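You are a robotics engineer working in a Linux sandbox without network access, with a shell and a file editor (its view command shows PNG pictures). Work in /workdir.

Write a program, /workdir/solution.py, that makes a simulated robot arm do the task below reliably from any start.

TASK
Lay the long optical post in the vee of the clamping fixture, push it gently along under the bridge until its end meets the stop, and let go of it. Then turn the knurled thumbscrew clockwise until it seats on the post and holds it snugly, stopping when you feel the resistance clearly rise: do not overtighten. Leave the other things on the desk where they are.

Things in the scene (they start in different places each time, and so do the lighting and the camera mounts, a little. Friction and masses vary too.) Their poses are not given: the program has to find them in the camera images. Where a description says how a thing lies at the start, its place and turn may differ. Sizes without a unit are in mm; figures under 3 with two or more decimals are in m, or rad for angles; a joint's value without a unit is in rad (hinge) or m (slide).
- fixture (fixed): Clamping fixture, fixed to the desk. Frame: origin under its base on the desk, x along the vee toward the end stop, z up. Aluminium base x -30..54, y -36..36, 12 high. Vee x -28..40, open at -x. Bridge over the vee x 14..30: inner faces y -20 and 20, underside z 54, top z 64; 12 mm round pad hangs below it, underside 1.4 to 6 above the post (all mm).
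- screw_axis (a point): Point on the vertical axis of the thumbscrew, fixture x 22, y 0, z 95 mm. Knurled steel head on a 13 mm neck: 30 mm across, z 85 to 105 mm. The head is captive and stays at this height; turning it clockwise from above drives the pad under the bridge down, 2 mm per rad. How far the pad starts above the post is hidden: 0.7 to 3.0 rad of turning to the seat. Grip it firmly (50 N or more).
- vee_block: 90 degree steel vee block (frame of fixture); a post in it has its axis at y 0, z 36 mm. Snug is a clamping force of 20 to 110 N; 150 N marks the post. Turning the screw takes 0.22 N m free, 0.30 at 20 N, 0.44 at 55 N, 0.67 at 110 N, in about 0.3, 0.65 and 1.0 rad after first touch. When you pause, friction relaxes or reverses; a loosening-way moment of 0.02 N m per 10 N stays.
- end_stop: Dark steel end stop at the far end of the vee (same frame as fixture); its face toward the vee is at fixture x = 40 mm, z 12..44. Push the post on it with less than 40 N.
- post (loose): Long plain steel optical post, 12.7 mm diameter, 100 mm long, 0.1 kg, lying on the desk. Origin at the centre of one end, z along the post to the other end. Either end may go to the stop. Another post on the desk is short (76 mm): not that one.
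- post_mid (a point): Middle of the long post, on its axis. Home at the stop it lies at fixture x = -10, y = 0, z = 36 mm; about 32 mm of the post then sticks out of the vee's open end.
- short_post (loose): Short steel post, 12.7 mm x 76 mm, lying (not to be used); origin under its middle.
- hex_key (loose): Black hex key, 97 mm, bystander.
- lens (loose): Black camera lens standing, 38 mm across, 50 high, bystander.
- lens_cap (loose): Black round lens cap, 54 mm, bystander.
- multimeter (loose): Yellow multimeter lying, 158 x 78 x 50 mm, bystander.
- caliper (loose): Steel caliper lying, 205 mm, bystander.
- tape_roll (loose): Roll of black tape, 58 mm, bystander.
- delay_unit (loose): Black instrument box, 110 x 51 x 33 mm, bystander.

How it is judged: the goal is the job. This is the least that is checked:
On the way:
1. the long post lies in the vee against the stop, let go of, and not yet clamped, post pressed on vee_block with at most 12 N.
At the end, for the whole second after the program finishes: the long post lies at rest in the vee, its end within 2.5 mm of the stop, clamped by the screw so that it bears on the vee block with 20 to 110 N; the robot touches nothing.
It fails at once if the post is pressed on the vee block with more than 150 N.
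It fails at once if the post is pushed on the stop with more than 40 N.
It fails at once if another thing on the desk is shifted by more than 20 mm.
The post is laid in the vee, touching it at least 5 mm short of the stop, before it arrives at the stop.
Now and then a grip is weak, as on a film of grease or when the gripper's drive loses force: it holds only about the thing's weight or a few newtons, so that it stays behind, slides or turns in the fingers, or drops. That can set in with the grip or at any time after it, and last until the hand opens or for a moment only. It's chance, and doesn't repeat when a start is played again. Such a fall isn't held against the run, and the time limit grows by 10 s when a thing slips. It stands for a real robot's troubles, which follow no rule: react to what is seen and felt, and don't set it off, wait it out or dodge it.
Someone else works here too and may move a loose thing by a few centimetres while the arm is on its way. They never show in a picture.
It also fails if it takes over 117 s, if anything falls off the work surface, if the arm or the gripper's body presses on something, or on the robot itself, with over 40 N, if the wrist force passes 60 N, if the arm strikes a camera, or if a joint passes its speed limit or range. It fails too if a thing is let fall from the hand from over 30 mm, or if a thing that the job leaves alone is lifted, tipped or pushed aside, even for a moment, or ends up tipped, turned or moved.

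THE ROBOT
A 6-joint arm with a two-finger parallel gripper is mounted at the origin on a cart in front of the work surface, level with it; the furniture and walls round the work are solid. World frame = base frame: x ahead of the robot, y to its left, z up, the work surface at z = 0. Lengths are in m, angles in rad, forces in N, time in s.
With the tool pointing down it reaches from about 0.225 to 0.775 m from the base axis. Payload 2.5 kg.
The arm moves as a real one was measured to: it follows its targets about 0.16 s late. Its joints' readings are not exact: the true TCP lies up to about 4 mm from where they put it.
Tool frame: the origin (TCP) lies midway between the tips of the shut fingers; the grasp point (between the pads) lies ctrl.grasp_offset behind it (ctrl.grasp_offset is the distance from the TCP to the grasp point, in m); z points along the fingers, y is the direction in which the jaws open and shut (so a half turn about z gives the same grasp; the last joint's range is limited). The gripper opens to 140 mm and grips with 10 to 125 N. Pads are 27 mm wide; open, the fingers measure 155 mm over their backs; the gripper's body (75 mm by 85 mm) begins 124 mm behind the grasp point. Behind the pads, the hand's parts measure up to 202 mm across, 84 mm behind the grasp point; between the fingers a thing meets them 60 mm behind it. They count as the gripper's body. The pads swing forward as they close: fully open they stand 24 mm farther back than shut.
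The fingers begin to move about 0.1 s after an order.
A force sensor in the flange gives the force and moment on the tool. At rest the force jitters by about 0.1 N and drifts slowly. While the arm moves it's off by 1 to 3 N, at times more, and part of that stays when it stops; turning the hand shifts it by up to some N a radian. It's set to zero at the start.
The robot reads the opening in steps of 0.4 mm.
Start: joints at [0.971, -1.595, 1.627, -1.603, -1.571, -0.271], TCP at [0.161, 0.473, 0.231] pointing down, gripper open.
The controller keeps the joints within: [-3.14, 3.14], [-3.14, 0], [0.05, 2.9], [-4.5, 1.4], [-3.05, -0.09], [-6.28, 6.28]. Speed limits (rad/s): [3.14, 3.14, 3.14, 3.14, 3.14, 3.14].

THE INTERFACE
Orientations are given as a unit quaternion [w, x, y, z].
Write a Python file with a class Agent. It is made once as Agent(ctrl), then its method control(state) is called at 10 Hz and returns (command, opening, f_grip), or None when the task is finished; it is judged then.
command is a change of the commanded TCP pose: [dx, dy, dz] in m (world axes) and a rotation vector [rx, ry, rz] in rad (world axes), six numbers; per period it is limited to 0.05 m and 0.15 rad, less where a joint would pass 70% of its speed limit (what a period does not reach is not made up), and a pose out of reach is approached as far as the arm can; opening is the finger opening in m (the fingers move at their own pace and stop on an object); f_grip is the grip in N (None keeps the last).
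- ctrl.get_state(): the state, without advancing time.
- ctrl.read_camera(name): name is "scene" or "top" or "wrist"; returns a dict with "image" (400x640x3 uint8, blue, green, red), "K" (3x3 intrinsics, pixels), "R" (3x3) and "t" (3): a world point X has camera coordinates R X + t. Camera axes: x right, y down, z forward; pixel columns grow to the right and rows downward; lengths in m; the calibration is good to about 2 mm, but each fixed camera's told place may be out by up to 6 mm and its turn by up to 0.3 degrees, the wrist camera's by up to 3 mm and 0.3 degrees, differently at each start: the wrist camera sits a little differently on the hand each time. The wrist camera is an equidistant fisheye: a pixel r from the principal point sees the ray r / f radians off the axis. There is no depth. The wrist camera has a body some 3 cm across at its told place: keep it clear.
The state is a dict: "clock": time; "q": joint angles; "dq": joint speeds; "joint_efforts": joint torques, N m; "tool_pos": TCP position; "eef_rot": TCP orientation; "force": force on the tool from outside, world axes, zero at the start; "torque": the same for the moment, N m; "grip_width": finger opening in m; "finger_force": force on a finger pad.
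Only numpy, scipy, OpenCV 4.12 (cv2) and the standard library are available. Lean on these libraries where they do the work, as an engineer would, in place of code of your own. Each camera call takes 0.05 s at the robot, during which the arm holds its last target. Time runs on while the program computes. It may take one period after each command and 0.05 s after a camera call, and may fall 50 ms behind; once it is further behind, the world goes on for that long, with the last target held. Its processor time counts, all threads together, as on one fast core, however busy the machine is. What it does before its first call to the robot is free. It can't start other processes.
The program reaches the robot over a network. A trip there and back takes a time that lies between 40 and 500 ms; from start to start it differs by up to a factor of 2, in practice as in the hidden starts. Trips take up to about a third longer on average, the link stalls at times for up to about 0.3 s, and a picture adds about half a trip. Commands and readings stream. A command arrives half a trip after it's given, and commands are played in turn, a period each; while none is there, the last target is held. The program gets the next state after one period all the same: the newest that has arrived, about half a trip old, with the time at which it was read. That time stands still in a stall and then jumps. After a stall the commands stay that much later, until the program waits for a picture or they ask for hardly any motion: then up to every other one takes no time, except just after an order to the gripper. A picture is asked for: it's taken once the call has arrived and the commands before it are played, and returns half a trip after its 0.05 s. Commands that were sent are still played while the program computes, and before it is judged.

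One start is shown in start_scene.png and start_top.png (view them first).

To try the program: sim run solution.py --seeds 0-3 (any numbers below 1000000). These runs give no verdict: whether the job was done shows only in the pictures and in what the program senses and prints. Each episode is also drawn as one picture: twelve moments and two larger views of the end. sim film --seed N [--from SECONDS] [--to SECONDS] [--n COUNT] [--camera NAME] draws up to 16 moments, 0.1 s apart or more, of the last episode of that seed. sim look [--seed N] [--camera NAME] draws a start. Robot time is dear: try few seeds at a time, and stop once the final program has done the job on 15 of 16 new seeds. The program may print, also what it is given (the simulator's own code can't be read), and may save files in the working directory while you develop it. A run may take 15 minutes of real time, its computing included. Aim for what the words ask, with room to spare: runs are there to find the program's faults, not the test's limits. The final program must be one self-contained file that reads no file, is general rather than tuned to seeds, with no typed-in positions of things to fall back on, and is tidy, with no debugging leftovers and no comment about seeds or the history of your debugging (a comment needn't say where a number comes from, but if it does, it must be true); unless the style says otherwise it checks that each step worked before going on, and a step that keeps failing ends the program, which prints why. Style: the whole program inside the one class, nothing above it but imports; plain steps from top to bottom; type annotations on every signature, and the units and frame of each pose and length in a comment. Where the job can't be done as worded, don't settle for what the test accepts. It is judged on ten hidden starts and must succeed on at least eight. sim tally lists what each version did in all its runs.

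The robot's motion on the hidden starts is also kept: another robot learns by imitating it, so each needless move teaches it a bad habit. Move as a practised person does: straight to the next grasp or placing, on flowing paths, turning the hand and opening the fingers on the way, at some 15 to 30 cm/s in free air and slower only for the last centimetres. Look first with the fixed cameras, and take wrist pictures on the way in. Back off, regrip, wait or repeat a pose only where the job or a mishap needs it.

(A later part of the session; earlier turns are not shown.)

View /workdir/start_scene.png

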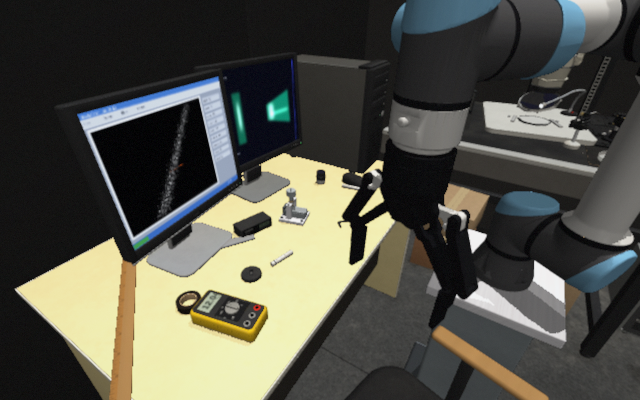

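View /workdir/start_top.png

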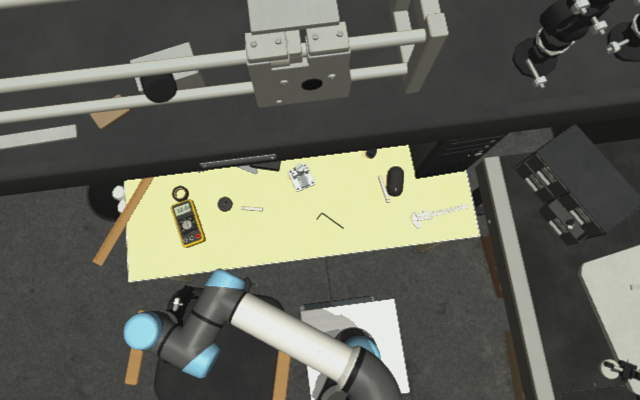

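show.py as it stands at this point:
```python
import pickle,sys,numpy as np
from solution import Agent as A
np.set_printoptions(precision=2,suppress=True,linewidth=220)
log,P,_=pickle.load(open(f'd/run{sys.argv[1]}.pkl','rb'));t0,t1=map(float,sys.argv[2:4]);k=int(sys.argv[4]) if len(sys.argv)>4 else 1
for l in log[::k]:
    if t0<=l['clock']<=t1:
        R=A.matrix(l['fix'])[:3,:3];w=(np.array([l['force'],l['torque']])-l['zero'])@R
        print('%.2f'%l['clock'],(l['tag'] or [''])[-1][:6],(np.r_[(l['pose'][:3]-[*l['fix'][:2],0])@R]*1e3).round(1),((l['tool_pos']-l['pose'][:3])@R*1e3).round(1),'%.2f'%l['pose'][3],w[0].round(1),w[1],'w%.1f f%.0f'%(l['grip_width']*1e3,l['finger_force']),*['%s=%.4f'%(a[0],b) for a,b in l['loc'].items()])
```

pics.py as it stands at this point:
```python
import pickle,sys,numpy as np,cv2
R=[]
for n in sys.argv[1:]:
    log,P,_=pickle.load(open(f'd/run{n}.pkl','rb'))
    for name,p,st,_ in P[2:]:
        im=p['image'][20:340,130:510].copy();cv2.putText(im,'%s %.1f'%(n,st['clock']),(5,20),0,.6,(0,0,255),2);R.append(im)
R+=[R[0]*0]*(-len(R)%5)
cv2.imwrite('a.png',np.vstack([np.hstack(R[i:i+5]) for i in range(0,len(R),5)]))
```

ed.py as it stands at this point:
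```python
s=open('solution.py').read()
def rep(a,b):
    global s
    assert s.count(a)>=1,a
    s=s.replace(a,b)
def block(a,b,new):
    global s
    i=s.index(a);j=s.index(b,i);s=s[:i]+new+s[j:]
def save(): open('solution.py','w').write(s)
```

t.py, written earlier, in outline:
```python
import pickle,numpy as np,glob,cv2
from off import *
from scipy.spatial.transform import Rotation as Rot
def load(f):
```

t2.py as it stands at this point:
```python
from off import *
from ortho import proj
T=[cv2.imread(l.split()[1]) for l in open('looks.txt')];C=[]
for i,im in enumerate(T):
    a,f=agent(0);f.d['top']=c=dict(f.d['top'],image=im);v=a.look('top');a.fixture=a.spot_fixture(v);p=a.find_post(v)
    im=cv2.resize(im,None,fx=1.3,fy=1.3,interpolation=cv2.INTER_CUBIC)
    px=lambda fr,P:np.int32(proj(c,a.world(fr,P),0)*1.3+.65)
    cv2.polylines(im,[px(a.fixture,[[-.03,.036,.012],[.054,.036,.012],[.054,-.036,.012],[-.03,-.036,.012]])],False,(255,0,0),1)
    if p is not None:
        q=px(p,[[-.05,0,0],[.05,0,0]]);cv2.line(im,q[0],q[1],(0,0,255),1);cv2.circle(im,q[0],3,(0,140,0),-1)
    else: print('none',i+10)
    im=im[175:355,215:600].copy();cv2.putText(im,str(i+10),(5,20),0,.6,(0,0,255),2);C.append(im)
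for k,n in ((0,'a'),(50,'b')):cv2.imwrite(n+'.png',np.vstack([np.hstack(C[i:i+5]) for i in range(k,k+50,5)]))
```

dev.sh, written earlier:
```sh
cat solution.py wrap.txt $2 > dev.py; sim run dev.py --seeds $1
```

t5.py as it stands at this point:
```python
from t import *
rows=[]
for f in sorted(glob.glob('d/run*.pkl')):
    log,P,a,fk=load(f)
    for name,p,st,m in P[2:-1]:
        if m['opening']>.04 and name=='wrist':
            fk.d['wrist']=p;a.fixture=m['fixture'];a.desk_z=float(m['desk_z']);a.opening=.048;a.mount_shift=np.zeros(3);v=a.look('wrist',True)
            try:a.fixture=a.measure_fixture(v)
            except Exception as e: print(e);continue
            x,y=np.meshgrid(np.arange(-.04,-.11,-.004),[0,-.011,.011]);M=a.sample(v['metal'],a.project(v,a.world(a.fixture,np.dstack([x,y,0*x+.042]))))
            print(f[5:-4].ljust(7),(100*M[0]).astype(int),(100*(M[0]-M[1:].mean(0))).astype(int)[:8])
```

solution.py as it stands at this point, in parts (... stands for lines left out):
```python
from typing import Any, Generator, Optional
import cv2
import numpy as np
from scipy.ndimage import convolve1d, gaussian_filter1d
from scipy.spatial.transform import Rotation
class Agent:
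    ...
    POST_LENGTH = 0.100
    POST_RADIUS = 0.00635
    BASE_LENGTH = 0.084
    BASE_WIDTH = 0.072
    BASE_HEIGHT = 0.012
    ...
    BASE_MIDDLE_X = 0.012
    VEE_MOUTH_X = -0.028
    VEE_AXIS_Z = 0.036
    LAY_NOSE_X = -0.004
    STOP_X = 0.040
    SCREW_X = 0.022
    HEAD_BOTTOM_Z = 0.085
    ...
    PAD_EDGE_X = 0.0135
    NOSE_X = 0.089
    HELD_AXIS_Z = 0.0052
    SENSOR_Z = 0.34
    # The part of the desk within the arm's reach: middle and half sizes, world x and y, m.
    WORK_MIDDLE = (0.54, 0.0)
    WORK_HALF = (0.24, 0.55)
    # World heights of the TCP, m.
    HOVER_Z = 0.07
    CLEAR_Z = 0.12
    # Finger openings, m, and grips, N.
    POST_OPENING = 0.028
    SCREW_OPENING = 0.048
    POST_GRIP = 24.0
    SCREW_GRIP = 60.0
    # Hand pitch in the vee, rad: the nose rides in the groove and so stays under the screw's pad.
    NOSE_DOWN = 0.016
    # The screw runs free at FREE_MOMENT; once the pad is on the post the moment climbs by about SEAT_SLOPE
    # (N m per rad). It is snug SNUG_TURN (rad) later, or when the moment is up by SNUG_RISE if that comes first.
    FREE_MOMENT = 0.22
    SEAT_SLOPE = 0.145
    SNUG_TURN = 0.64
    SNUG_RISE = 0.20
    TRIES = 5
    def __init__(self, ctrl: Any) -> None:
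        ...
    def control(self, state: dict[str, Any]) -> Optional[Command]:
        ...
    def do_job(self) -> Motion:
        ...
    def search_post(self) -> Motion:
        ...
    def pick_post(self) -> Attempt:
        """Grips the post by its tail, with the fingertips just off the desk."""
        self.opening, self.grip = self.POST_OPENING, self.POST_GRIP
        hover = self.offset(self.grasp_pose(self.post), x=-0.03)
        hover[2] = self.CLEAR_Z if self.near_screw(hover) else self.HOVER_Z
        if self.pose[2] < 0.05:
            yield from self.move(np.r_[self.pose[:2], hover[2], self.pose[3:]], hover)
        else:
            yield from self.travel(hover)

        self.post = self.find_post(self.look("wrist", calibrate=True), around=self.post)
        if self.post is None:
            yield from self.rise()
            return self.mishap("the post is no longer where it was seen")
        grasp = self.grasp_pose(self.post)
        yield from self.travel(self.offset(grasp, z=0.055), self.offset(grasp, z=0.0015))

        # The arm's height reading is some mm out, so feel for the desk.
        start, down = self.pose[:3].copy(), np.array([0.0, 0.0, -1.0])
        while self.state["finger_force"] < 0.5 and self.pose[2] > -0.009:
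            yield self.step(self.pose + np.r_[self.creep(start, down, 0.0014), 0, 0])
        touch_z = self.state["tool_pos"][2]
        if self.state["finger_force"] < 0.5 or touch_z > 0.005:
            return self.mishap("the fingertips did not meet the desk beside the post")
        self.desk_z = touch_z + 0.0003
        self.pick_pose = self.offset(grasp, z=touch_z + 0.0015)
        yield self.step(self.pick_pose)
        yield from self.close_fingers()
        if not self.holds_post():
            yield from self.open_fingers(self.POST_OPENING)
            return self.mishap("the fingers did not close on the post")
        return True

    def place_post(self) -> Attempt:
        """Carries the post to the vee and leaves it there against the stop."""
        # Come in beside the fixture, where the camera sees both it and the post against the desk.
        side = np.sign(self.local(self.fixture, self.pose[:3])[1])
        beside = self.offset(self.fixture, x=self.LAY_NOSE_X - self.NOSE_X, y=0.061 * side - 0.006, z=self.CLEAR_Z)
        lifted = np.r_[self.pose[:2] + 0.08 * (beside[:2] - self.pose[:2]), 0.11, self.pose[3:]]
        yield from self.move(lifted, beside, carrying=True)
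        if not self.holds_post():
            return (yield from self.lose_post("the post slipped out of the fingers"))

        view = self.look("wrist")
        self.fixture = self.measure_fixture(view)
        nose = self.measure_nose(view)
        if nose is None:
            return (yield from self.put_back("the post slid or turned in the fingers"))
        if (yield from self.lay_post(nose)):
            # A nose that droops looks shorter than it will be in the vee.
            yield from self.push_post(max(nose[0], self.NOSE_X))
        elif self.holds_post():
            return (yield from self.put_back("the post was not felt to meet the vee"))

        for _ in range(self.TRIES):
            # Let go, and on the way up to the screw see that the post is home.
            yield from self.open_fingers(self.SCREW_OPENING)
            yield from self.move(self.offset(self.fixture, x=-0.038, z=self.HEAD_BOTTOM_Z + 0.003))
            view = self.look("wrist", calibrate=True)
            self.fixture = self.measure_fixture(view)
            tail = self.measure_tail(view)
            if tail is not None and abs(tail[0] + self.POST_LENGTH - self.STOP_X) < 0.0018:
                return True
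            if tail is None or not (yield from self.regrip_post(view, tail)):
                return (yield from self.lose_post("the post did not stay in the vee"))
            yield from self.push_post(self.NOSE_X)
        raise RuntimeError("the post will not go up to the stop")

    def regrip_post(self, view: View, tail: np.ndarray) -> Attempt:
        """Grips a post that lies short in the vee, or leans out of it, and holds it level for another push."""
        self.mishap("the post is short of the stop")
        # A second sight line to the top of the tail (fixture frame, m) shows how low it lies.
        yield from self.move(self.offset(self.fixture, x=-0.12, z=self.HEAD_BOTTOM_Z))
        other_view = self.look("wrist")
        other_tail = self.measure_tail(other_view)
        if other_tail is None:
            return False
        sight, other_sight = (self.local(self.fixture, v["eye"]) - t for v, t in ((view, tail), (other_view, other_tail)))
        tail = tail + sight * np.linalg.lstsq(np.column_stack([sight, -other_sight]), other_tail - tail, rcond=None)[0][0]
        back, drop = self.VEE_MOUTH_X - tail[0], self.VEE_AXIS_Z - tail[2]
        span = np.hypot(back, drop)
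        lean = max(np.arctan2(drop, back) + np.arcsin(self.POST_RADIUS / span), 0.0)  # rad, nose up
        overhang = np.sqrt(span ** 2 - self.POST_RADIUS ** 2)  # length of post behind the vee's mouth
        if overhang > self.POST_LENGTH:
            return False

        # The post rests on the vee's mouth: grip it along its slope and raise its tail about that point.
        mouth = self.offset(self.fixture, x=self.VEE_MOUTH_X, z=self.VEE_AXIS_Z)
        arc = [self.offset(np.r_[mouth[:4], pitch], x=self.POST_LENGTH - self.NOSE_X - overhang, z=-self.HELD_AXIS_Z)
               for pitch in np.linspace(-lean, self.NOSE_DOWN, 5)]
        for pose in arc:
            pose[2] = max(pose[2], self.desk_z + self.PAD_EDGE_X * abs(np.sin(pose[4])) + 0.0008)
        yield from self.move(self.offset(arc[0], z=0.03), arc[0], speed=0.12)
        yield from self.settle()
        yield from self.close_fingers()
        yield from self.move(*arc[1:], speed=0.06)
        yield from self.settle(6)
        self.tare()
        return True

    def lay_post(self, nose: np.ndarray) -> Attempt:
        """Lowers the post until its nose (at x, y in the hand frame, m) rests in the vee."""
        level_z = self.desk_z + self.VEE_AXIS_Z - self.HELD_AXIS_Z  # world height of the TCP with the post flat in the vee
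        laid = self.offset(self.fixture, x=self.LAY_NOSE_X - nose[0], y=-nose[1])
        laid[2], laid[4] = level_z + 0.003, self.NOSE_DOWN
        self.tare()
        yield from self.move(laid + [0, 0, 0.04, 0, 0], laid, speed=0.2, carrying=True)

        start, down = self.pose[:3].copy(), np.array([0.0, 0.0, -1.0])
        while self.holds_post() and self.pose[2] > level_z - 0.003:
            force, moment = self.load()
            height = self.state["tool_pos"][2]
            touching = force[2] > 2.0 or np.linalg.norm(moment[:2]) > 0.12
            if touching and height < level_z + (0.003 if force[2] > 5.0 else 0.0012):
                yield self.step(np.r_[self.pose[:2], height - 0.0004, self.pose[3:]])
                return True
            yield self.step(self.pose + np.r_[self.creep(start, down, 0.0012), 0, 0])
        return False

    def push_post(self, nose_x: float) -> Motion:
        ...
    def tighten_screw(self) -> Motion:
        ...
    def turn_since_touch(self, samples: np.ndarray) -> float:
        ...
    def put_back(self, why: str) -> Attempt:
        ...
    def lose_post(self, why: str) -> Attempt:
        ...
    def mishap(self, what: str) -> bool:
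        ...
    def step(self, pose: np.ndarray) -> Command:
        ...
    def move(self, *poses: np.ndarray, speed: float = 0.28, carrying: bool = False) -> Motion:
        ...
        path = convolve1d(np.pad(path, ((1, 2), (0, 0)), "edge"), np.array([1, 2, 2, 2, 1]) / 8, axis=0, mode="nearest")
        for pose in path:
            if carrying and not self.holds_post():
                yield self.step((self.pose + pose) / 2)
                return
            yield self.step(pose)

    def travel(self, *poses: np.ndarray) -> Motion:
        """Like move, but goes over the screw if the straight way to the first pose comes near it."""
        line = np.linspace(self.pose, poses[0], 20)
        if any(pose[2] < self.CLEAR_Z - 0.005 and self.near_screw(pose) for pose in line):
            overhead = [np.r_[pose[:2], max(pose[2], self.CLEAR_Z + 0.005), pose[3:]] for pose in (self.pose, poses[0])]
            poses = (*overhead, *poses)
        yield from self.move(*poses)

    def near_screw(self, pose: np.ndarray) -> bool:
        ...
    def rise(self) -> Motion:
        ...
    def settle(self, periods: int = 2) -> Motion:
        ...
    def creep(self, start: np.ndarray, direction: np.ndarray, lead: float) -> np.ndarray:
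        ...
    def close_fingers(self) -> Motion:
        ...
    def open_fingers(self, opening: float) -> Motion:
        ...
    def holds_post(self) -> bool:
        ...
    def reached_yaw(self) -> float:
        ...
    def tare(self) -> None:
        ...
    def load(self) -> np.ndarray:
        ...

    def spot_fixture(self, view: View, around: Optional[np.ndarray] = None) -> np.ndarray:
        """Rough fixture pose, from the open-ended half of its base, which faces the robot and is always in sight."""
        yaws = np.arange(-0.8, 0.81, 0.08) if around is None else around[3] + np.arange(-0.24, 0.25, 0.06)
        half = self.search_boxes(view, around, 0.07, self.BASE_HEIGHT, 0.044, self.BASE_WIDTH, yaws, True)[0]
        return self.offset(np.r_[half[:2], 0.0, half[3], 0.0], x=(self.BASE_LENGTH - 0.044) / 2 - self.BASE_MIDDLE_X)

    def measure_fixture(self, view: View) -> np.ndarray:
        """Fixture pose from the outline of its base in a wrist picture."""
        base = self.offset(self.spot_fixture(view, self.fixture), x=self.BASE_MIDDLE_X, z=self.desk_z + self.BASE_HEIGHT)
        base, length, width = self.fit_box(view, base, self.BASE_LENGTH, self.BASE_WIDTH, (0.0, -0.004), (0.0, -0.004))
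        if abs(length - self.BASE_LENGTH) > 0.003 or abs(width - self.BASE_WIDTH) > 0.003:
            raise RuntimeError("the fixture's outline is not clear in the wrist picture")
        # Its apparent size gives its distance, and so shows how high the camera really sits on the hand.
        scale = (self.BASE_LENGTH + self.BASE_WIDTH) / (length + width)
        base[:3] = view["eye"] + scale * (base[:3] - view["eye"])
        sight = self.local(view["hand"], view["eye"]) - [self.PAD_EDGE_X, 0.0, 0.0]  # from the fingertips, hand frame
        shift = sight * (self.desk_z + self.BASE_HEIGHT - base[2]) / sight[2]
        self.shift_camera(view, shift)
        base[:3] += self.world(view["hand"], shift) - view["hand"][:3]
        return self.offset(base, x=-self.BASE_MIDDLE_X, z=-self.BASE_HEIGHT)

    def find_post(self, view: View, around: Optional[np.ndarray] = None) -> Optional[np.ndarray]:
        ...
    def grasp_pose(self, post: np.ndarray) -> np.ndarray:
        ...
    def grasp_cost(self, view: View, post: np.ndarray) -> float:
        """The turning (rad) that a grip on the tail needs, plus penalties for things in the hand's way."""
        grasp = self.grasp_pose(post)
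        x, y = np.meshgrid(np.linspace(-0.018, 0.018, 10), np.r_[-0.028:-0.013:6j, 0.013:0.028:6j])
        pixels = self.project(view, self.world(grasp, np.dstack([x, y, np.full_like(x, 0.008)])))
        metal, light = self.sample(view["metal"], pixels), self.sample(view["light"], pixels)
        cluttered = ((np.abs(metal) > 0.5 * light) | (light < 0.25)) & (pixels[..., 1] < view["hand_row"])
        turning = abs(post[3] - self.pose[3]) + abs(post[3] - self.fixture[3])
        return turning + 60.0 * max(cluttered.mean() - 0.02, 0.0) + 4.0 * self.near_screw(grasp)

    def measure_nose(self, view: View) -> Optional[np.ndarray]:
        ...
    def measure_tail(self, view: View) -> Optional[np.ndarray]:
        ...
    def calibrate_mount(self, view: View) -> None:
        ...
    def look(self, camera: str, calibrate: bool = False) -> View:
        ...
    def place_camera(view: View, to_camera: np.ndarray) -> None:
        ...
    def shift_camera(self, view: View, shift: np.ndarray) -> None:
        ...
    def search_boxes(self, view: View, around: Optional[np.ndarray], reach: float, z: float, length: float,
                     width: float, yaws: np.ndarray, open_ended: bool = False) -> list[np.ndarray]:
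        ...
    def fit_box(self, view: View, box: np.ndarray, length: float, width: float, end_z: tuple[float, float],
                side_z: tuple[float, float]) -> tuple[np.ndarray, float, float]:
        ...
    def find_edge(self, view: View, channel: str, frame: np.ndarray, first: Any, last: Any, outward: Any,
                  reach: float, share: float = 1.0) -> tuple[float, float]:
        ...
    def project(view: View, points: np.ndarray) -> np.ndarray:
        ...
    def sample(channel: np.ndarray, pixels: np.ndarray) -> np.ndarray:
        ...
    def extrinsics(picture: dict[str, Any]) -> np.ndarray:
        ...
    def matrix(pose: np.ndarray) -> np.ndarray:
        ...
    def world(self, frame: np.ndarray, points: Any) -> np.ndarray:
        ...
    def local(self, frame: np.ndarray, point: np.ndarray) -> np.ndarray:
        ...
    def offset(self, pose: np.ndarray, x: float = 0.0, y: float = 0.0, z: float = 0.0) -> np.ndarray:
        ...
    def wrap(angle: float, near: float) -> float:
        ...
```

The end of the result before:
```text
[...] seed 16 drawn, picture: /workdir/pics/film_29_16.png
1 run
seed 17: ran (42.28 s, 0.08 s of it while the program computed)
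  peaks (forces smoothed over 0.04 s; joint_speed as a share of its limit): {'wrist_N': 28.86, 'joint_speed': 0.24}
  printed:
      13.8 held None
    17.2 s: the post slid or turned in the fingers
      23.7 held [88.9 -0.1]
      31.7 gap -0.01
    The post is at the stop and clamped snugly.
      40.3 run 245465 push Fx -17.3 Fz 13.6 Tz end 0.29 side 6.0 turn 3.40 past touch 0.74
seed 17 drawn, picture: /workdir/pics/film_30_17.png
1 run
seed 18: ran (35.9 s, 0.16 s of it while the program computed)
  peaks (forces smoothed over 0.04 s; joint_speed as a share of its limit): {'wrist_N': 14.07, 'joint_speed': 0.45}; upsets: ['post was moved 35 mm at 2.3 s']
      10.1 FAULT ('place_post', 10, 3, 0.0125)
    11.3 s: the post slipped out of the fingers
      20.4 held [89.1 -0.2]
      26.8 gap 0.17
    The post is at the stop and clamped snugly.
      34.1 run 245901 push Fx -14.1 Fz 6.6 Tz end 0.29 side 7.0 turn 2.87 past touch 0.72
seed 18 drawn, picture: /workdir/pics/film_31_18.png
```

```bash
cd /workdir; python3 show.py 245465 15.5 18 3 | cut -c1-130; python3 show.py 245465 25.5 31 2 | cut -c1-130; python3 show.py 244900 13.5 18 2 | cut -c1-130;python3 pics.py 244900 245465 245901
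```

View /workdir/a.png

```text
15.67 move [-101.6 -174.3   74.5] [14.1 -1.2 42.2] -0.31 [ 2.8 -0.5 -0. ] [0.02 0.12 0.11] w10.2 f24
15.94 move [-110.8 -173.4   47.1] [17.8 -1.8 52.7] -0.31 [ 2.7 -0.6 -0.4] [0.04 0.13 0.1 ] w10.2 f24
16.22 move [-120.  -172.5   19.8] [18.8 -1.9 55.8] -0.31 [ 3.2 -1.  -0.2] [0.03 0.15 0.11] w10.2 f24
16.56 move [-125.7 -171.9    2.7] [14.3 -1.4 42.2] -0.31 [ 2.   0.4 -0.8] [0.01 0.14 0.1 ] w10.2 f24
16.86 open_f [-126.1 -171.9    1.6] [ 5.9 -0.6 16.8] -0.31 [ 1.5 -0.9  3.1] [ 0.03 -0.04  0.11] w10.2 f26
17.17 open_f [-126.1 -171.9    1.6] [ 1.  -0.1  1.9] -0.31 [ 3.2 -0.4  3.9] [-0.06 -0.55  0.09] w10.2 f26
17.45 move [-126.8 -171.8   28.6] [  0.7  -0.1 -26.9] -0.31 [ 2.6 -0.8  0.4] [0.03 0.1  0.1 ] w27.9 f0
17.76 move [-146.1 -169.8   67.6] [ 19.9  -1.9 -64.4] -0.31 [ 2.9 -0.3 -0.3] [0.03 0.11 0.1 ] w27.9 f0
25.65 lay_po [-92.9   0.1  30. ] [-0.2 -0.4  6.8] -0.20 [-0.6  1.  -0.4] [-0.07 -0.02 -0.01] w10.6 f25 l=0.0282
25.86 lay_po [-92.9   0.1  29.9] [-0.2 -0.   1.4] -0.20 [-0.8  0.2 -0.1] [-0.08 -0.02 -0.01] w10.6 f25 l=0.0282
26.03 lay_po [-92.9   0.1  29.3] [-0.1 -0.   1. ] -0.20 [-0.2  0.4 -0. ] [-0.08 -0.02  0.  ] w10.6 f25 l=0.0282
26.22 lay_po [-92.9   0.1  28.7] [-0.1 -0.   1.2] -0.20 [-0.1  0.3 -0. ] [-0.08 -0.01  0.  ] w10.6 f25 l=0.0282
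26.43 lay_po [-92.9   0.1  28.4] [-0.1 -0.   1.2] -0.20 [-0.2  0.7  0.2] [-0.08 -0.02  0.  ] w10.6 f25 l=0.0282
26.64 lay_po [-92.9   0.1  27.9] [-0.   0.   1.2] -0.20 [-0.2  0.9  0.6] [ 0.03 -0.04  0.03] w10.6 f25 l=0.0282
26.83 lay_po [-92.9   0.1  27.5] [-0.   0.1  1.2] -0.20 [-0.5  1.   1. ] [0.05 0.01 0.04] w10.6 f25 l=0.0282
27.03 lay_po [-92.9   0.1  27.1] [-0.   0.1  1.2] -0.20 [-0.3  0.9  1.7] [0.02 0.   0.04] w10.6 f25 l=0.0282
27.26 lay_po [-92.9   0.1  27.4] [0.1 0.  0.4] -0.20 [-0.8  0.3  2.4] [-0.04  0.02  0.03] w10.6 f25 l=0.0282
27.46 push_p [-90.5   0.1  27.4] [-2.3  0.1  0.1] -0.20 [-0.6  0.5  3. ] [-0.08  0.04  0.03] w10.6 f25 h=-0.0490
27.66 push_p [-85.3   0.1  27.4] [-7.5  0.1 -0.2] -0.20 [-0.6  0.6  3.6] [-0.1   0.01  0.01] w10.6 f25 h=-0.0490
27.83 push_p [-79.7   0.   27.4] [-12.5   0.1   0.1] -0.20 [-1.1  0.8  3.4] [-0.18  0.06 -0.01] w10.6 f25 h=-0.0490
28.05 push_p [-75.1  -0.   27.4] [-13.9   0.1   0.2] -0.20 [-1.4  0.2  2.5] [-0.19  0.04 -0.01] w10.6 f25 h=-0.0490
28.19 push_p [-71.8  -0.1  27.4] [-14.4   0.2   0.1] -0.20 [-1.5  0.5  2. ] [-0.2   0.02 -0.02] w10.6 f25 h=-0.0490
28.44 push_p [-66.5  -0.1  27.4] [-12.9   0.2   0.2] -0.20 [-1.8  0.8  2.2] [-0.19  0.03 -0.01] w10.6 f25 h=-0.0490
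28.66 push_p [-61.2  -0.2  27.4] [-13.5   0.2   0.1] -0.20 [-1.7  1.1  2.5] [-0.15  0.04 -0.01] w10.6 f25 h=-0.0490
28.86 push_p [-57.1  -0.2  27.4] [-13.8   0.2   0.2] -0.20 [-1.5  1.   2.9] [-0.11  0.07  0.02] w10.6 f25 h=-0.0490
29.05 push_p [-52.4  -0.3  27.4] [-13.6   0.2   0.2] -0.20 [-1.2  0.7  3.6] [-0.12  0.08  0.04] w10.6 f25 h=-0.0490
29.23 push_p [-49.5  -0.3  27.4] [-11.9   0.2   0.2] -0.20 [-1.1  1.3  3. ] [-0.13  0.09  0.04] w10.6 f25 h=-0.0490
29.29 push_p [-48.7  -0.3  27.4] [-11.4   0.2   0.2] -0.20 [-1.7  1.4  2.9] [-0.12  0.08  0.04] w10.6 f25 h=-0.0490
29.65 push_p [-48.6  -0.4  27.4] [-3.5  0.1  0.2] -0.20 [-0.7  0.7  3.3] [-0.12  0.09  0.07] w10.6 f25 h=-0.0490
29.82 push_p [-48.2  -0.4  27.4] [-1.8  0.2  0.2] -0.20 [-1.3  0.4  3.5] [-0.1   0.1   0.07] w10.6 f25 h=-0.0490
30.06 push_p [-47.1  -0.4  27.4] [-1.6  0.2  0.2] -0.20 [-2.1  0.7  3.5] [-0.05  0.24  0.06] w10.6 f25 h=-0.0490
30.24 push_p [-46.6  -0.5  27.5] [-2.1  0.2  0.1] -0.20 [-4.2  0.2  5. ] [-0.11  0.93  0.06] w10.6 f25 h=-0.0490
30.42 open_f [-46.6  -0.5  27.5] [-1.9  0.1  0.1] -0.20 [-7.7  0.2  7.5] [-0.22  2.18  0.04] w10.6 f26
30.65 open_f [-46.6  -0.5  27.5] [-1.7  0.1 -0.1] -0.20 [-15.8  -0.5  13. ] [-0.48  4.9  -0.  ] w10.6 f26
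30.86 open_f [-46.6  -0.5  27.5] [-0.2  0.1  0.1] -0.20 [-0.5  0.3  0.9] [-0.08 -0.1  -0.  ] w26.7 f0
13.74 move [-89.8   2.4  51.3] [ 0.3 41.9 61.5] -0.10 [0.1 0.2 1.5] [ 0.07  0.01 -0.  ] w10.6 f25 l=0.0280
13.93 move [-89.8   1.   33.3] [ 0.5 26.2 62. ] -0.10 [ 0.4 -0.7  0.6] [-0.   -0.02  0.  ] w10.6 f25 l=0.0280
14.13 lay_po [-89.8   1.   30.7] [ 0.3  8.9 39. ] -0.10 [-1.  -1.2  0.7] [-0.05  0.01 -0.02] w10.6 f25 l=0.0280
14.31 lay_po [-89.8   1.   30.1] [ 0.1  1.6 17.5] -0.10 [-0.9 -2.4  2.7] [-0.74 -0.09 -0.15] w10.6 f25 l=0.0280
14.53 lay_po [-89.8   1.   29.8] [0.2 0.  3.7] -0.10 [-1.6 -0.6  4.3] [-0.27 -0.08 -0.07] w10.6 f25 l=0.0280
14.72 lay_po [-89.8   1.   29.7] [ 0.2 -0.1  1.2] -0.10 [-1.7 -0.8  5. ] [-0.29  0.02 -0.07] w10.6 f25 l=0.0280
14.89 push_p [-89.    1.   30.1] [-0.6 -0.1  0.1] -0.10 [-1.1 -1.1  5.4] [-0.34  0.01 -0.06] w10.6 f25 h=-0.0490
15.13 push_p [-85.    0.9  30.2] [-4.6  0.  -0.2] -0.10 [-1.5 -1.1  5.7] [-0.38  0.04 -0.06] w10.6 f25 h=-0.0490
15.32 push_p [-79.4   0.8  30.3] [-10.1   0.1  -0.2] -0.10 [-1.2 -1.2  5.4] [-0.36  0.06 -0.05] w10.6 f25 h=-0.0490
15.53 push_p [-74.3   0.7  30.4] [-13.7   0.2  -0. ] -0.10 [-1.5 -1.2  4.7] [-0.29  0.09 -0.05] w10.6 f25 h=-0.0490
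15.74 push_p [-69.9   0.6  30.4] [-13.5   0.2   0. ] -0.10 [-1.5 -0.7  4.8] [-0.23  0.08 -0.06] w10.6 f25 h=-0.0490
15.95 push_p [-64.6   0.5  30.4] [-13.2   0.1   0.1] -0.10 [-1.2 -1.5  3.9] [-0.22  0.06 -0.04] w10.6 f25 h=-0.0490
16.07 push_p [-60.5   0.5  30.4] [-14.2   0.1   0.1] -0.10 [-1.1 -1.1  4.1] [-0.2   0.06 -0.04] w10.6 f25 h=-0.0490
16.32 push_p [-55.4   0.4  30.4] [-13.5   0.1   0.2] -0.10 [-1.3 -0.5  3.7] [-0.16  0.05 -0.04] w10.6 f25 h=-0.0490
16.53 push_p [-50.9   0.4  30.4] [-12.7   0.1   0.2] -0.10 [-1.4 -0.7  3.9] [-0.15  0.05 -0.04] w10.6 f25 h=-0.0490
16.69 push_p [-49.1   0.3  30.4] [-11.1   0.1   0.2] -0.10 [-1.2 -0.8  3.9] [-0.15  0.06 -0.04] w10.6 f25 h=-0.0490
16.93 push_p [-48.6   0.3  30.4] [-6.   0.1  0.2] -0.10 [-1.6 -0.9  4. ] [-0.17  0.07 -0.04] w10.6 f25 h=-0.0490
17.14 push_p [-48.4   0.3  30.4] [-2.   0.1  0.1] -0.10 [-1.7 -0.2  3.6] [-0.12  0.03 -0.04] w10.6 f25 h=-0.0490
17.34 open_f [-47.8   0.2  30.4] [-1.5  0.1 -0. ] -0.10 [-5.1 -0.5  4.3] [-0.18  1.21 -0.05] w10.6 f25
17.52 open_f [-47.8   0.2  30.4] [-1.4  0.  -0.2] -0.10 [-7.  -0.7  4.9] [-0.19  1.88 -0.05] w10.6 f25
17.75 open_f [-47.8   0.2  30.4] [-1.2  0.  -0.3] -0.10 [-7.2 -0.6  2.3] [-0.19  1.98 -0.05] w11.4 f14
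17.92 move [-47.2   0.2  33.8] [-0.6  0.  -3.4] -0.10 [-0.6 -0.3  1.4] [-0.01 -0.03 -0.01] w47.6 f0
```

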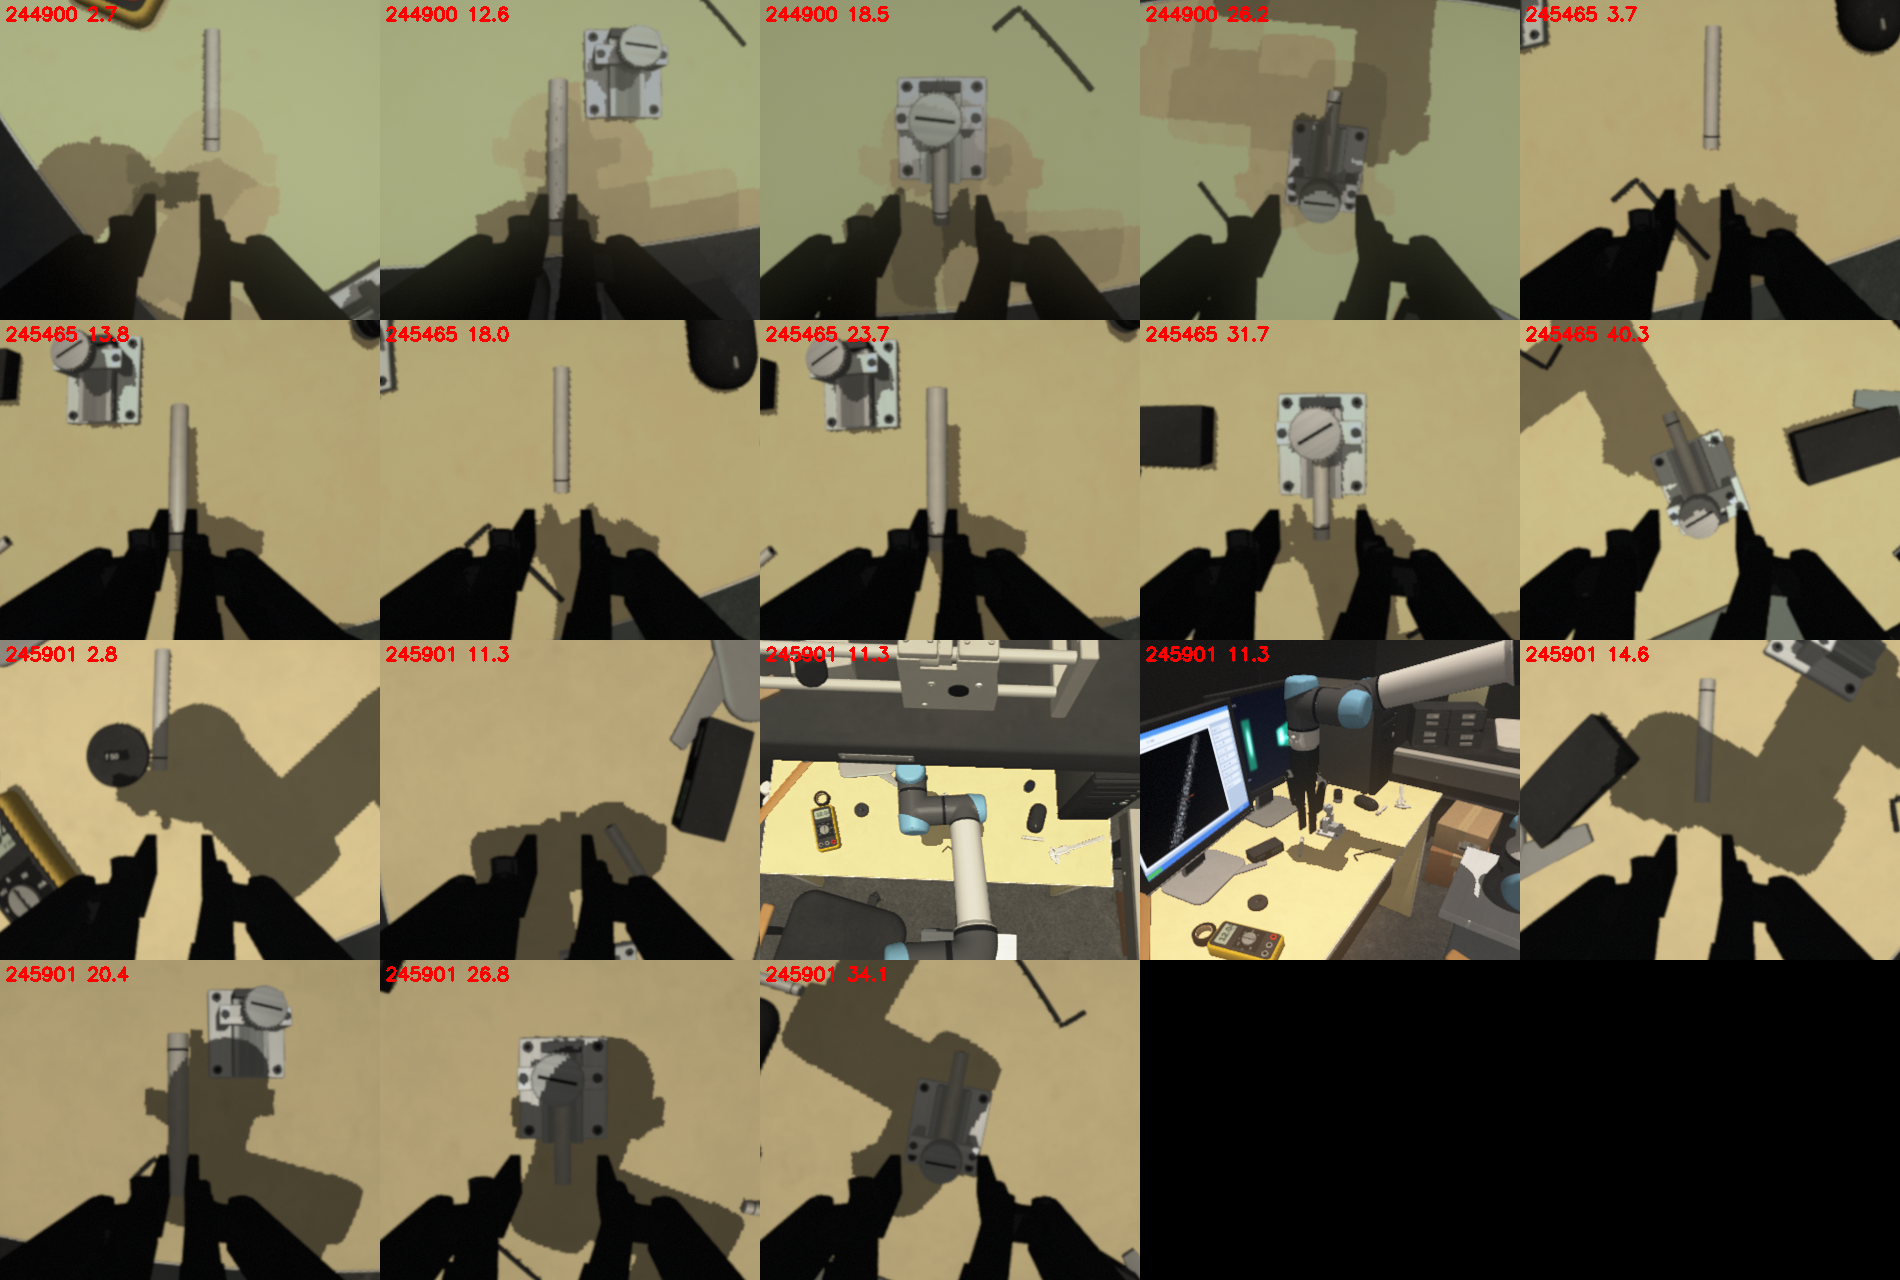

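```bash
cd /workdir; python3 - <<'E'
from ed import *
block("        # Come in beside the fixture","        if (yield from self.lay_post",'''        # Come in beside the fixture, where the camera sees both it and the post against the desk.
        side = np.sign(self.local(self.fixture, self.pose[:3])[1])
        lifted = [np.r_[self.pose[:2], self.CLEAR_Z - 0.005, self.pose[3:]]]
        for vias, back, aside in ((lifted, 0.0, 0.061), ([], 0.02, 0.085)):  # the second only if the first view fails
            x, y = self.LAY_NOSE_X - self.NOSE_X - back, side * aside - 0.006  # fixture frame
            yield from self.move(*vias, self.offset(self.fixture, x, y, self.CLEAR_Z - self.fixture[2]), carrying=True)
            if not self.holds_post():
                return (yield from self.lose_post("the post slipped out of the fingers"))
            view = self.look("wrist")
            located, nose = self.measure_fixture(view), self.measure_nose(view)
            if located and nose is not None:
                break
        else:
            why = "the post slid or turned in the fingers" if located else "the fixture's outline is not clear"
            return (yield from self.put_back(why))

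''')
rep("            self.fixture = self.measure_fixture(view)\n","            self.measure_fixture(view)\n")
rep('''    def measure_fixture(self, view: View) -> np.ndarray:
        """Fixture pose from the outline of its base in a wrist picture."""''','''    def measure_fixture(self, view: View) -> bool:
        """Updates the fixture pose from the outline of its base in a wrist picture, if that is clear."""''')
rep('''            raise RuntimeError("the fixture's outline is not clear in the wrist picture")''',"            return False")
rep("        return self.offset(base, x=-self.BASE_MIDDLE_X, z=-self.BASE_HEIGHT)","        self.fixture = self.offset(base, x=-self.BASE_MIDDLE_X, z=-self.BASE_HEIGHT)\n        return True")
rep("HOVER_Z = 0.07","HOVER_Z = 0.08")
rep("self.offset(grasp, z=0.055), self.offset(grasp, z=0.0015))","self.offset(grasp, z=0.07), self.offset(grasp, z=0.0015), speed=0.2)")
rep("def travel(self, *poses: np.ndarray)","def travel(self, *poses: np.ndarray, speed: float = 0.28)")
rep("        yield from self.move(*poses)\n","        yield from self.move(*poses, speed=speed)\n")
rep("NOSE_DOWN = 0.016","NOSE_DOWN = 0.021");rep("level_z + 0.003, self.NOSE","level_z + 0.0032, self.NOSE");rep("else 0.0012):","else 0.0016):")
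rep("np.linspace(-0.018, 0.018, 10), np.r_[-0.028:-0.013:6j, 0.013:0.028:6j]","np.linspace(-0.019, 0.017, 19), np.r_[-0.025:-0.013:7j, 0.013:0.025:7j]")
rep("((np.abs(metal) > 0.5 * light) | (light < 0.25))","((metal > 0.5 * light) | (metal < -0.9 * light) | (light < 0.3))")
rep("60.0 * max(cluttered.mean() - 0.02, 0.0)","150.0 * max(cluttered.mean() - 0.01, 0.0)")
save()
E
cat > t7.py <<'E'
from t import *
R=[]
for f in sorted(glob.glob('d/run*.pkl')):
    log,P,a,fk=load(f)
    for name,p,st,m in P[1:3]:
        fk.d[name]=p;v=a.look(name);M,L=v['metal'],v['light'];im=p['image'].copy()
        c=(M>.5*L)|(M<-.9*L)|(L<.3);im[c]=im[c]//2+np.uint8([0,0,120])
        R.append(im[0:220,170:470] if name=='wrist' else im[100:320,170:470])
R=R[:54];R+=[R[0]*0]*(-len(R)%6)
cv2.imwrite('a.png',np.vstack([np.hstack(R[i:i+6]) for i in range(0,len(R),6)]))
E
python3 t7.py; python3 t2.py; cp a.png c.png; python3 t7.py; for s in 38 24 95 53; do sh dev.sh $s-$s | grep -v "^1 run\|printed\|drawn"; done
```

View /workdir/a.png

```text
seed 38: stopped at 4.37 s: the arm or the gripper's body pressed on something with over 40 N (arm forearm on pc_tower_c0) (4.37 s, 0.07 s of it while the program computed)
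  peaks (forces smoothed over 0.04 s; joint_speed as a share of its limit): {'wrist_N': 4.57, 'joint_speed': 0.27}; upsets: ['post was moved 34 mm at 3.3 s']
seed 24: ran (23.42 s, 0.13 s of it while the program computed)
  peaks (forces smoothed over 0.04 s; joint_speed as a share of its limit): {'wrist_N': 23.4, 'joint_speed': 0.29}; upsets: ['post was moved 35 mm at 1.8 s']
      8.6 held [89.  -0.1]
      14.7 gap 0.17
    The post is at the stop and clamped snugly.
      21.5 run 247615 push Fx -7.7 Fz 2.4 Tz end 0.32 side 5.6 turn 2.66 past touch 0.71
seed 95: ran (35.13 s, 0.1 s of it while the program computed)
  peaks (forces smoothed over 0.04 s; joint_speed as a share of its limit): {'wrist_N': 17.17, 'joint_speed': 0.24}; upsets: ['post was moved 34 mm at 3.5 s']
    10.0 s: the post slipped out of the fingers
      17.6 held [88.9 -0.2]
      18.7 held [88.5 -0.2]
      26.4 gap -0.42
    The post is at the stop and clamped snugly.
      33.2 run 248217 push Fx -12.9 Fz 6.1 Tz end 0.36 side 7.0 turn 2.21 past touch 0.72
seed 53: ran (29.9 s, 0.09 s of it while the program computed)
  peaks (forces smoothed over 0.04 s; joint_speed as a share of its limit): {'wrist_N': 27.17, 'joint_speed': 0.47}
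      11.7 held [88.9 -0.2]
      19.0 gap -0.13
    The post is at the stop and clamped snugly.
      28.0 run 248568 push Fx -14.9 Fz 12.2 Tz end 0.30 side 6.4 turn 3.49 past touch 0.74
```

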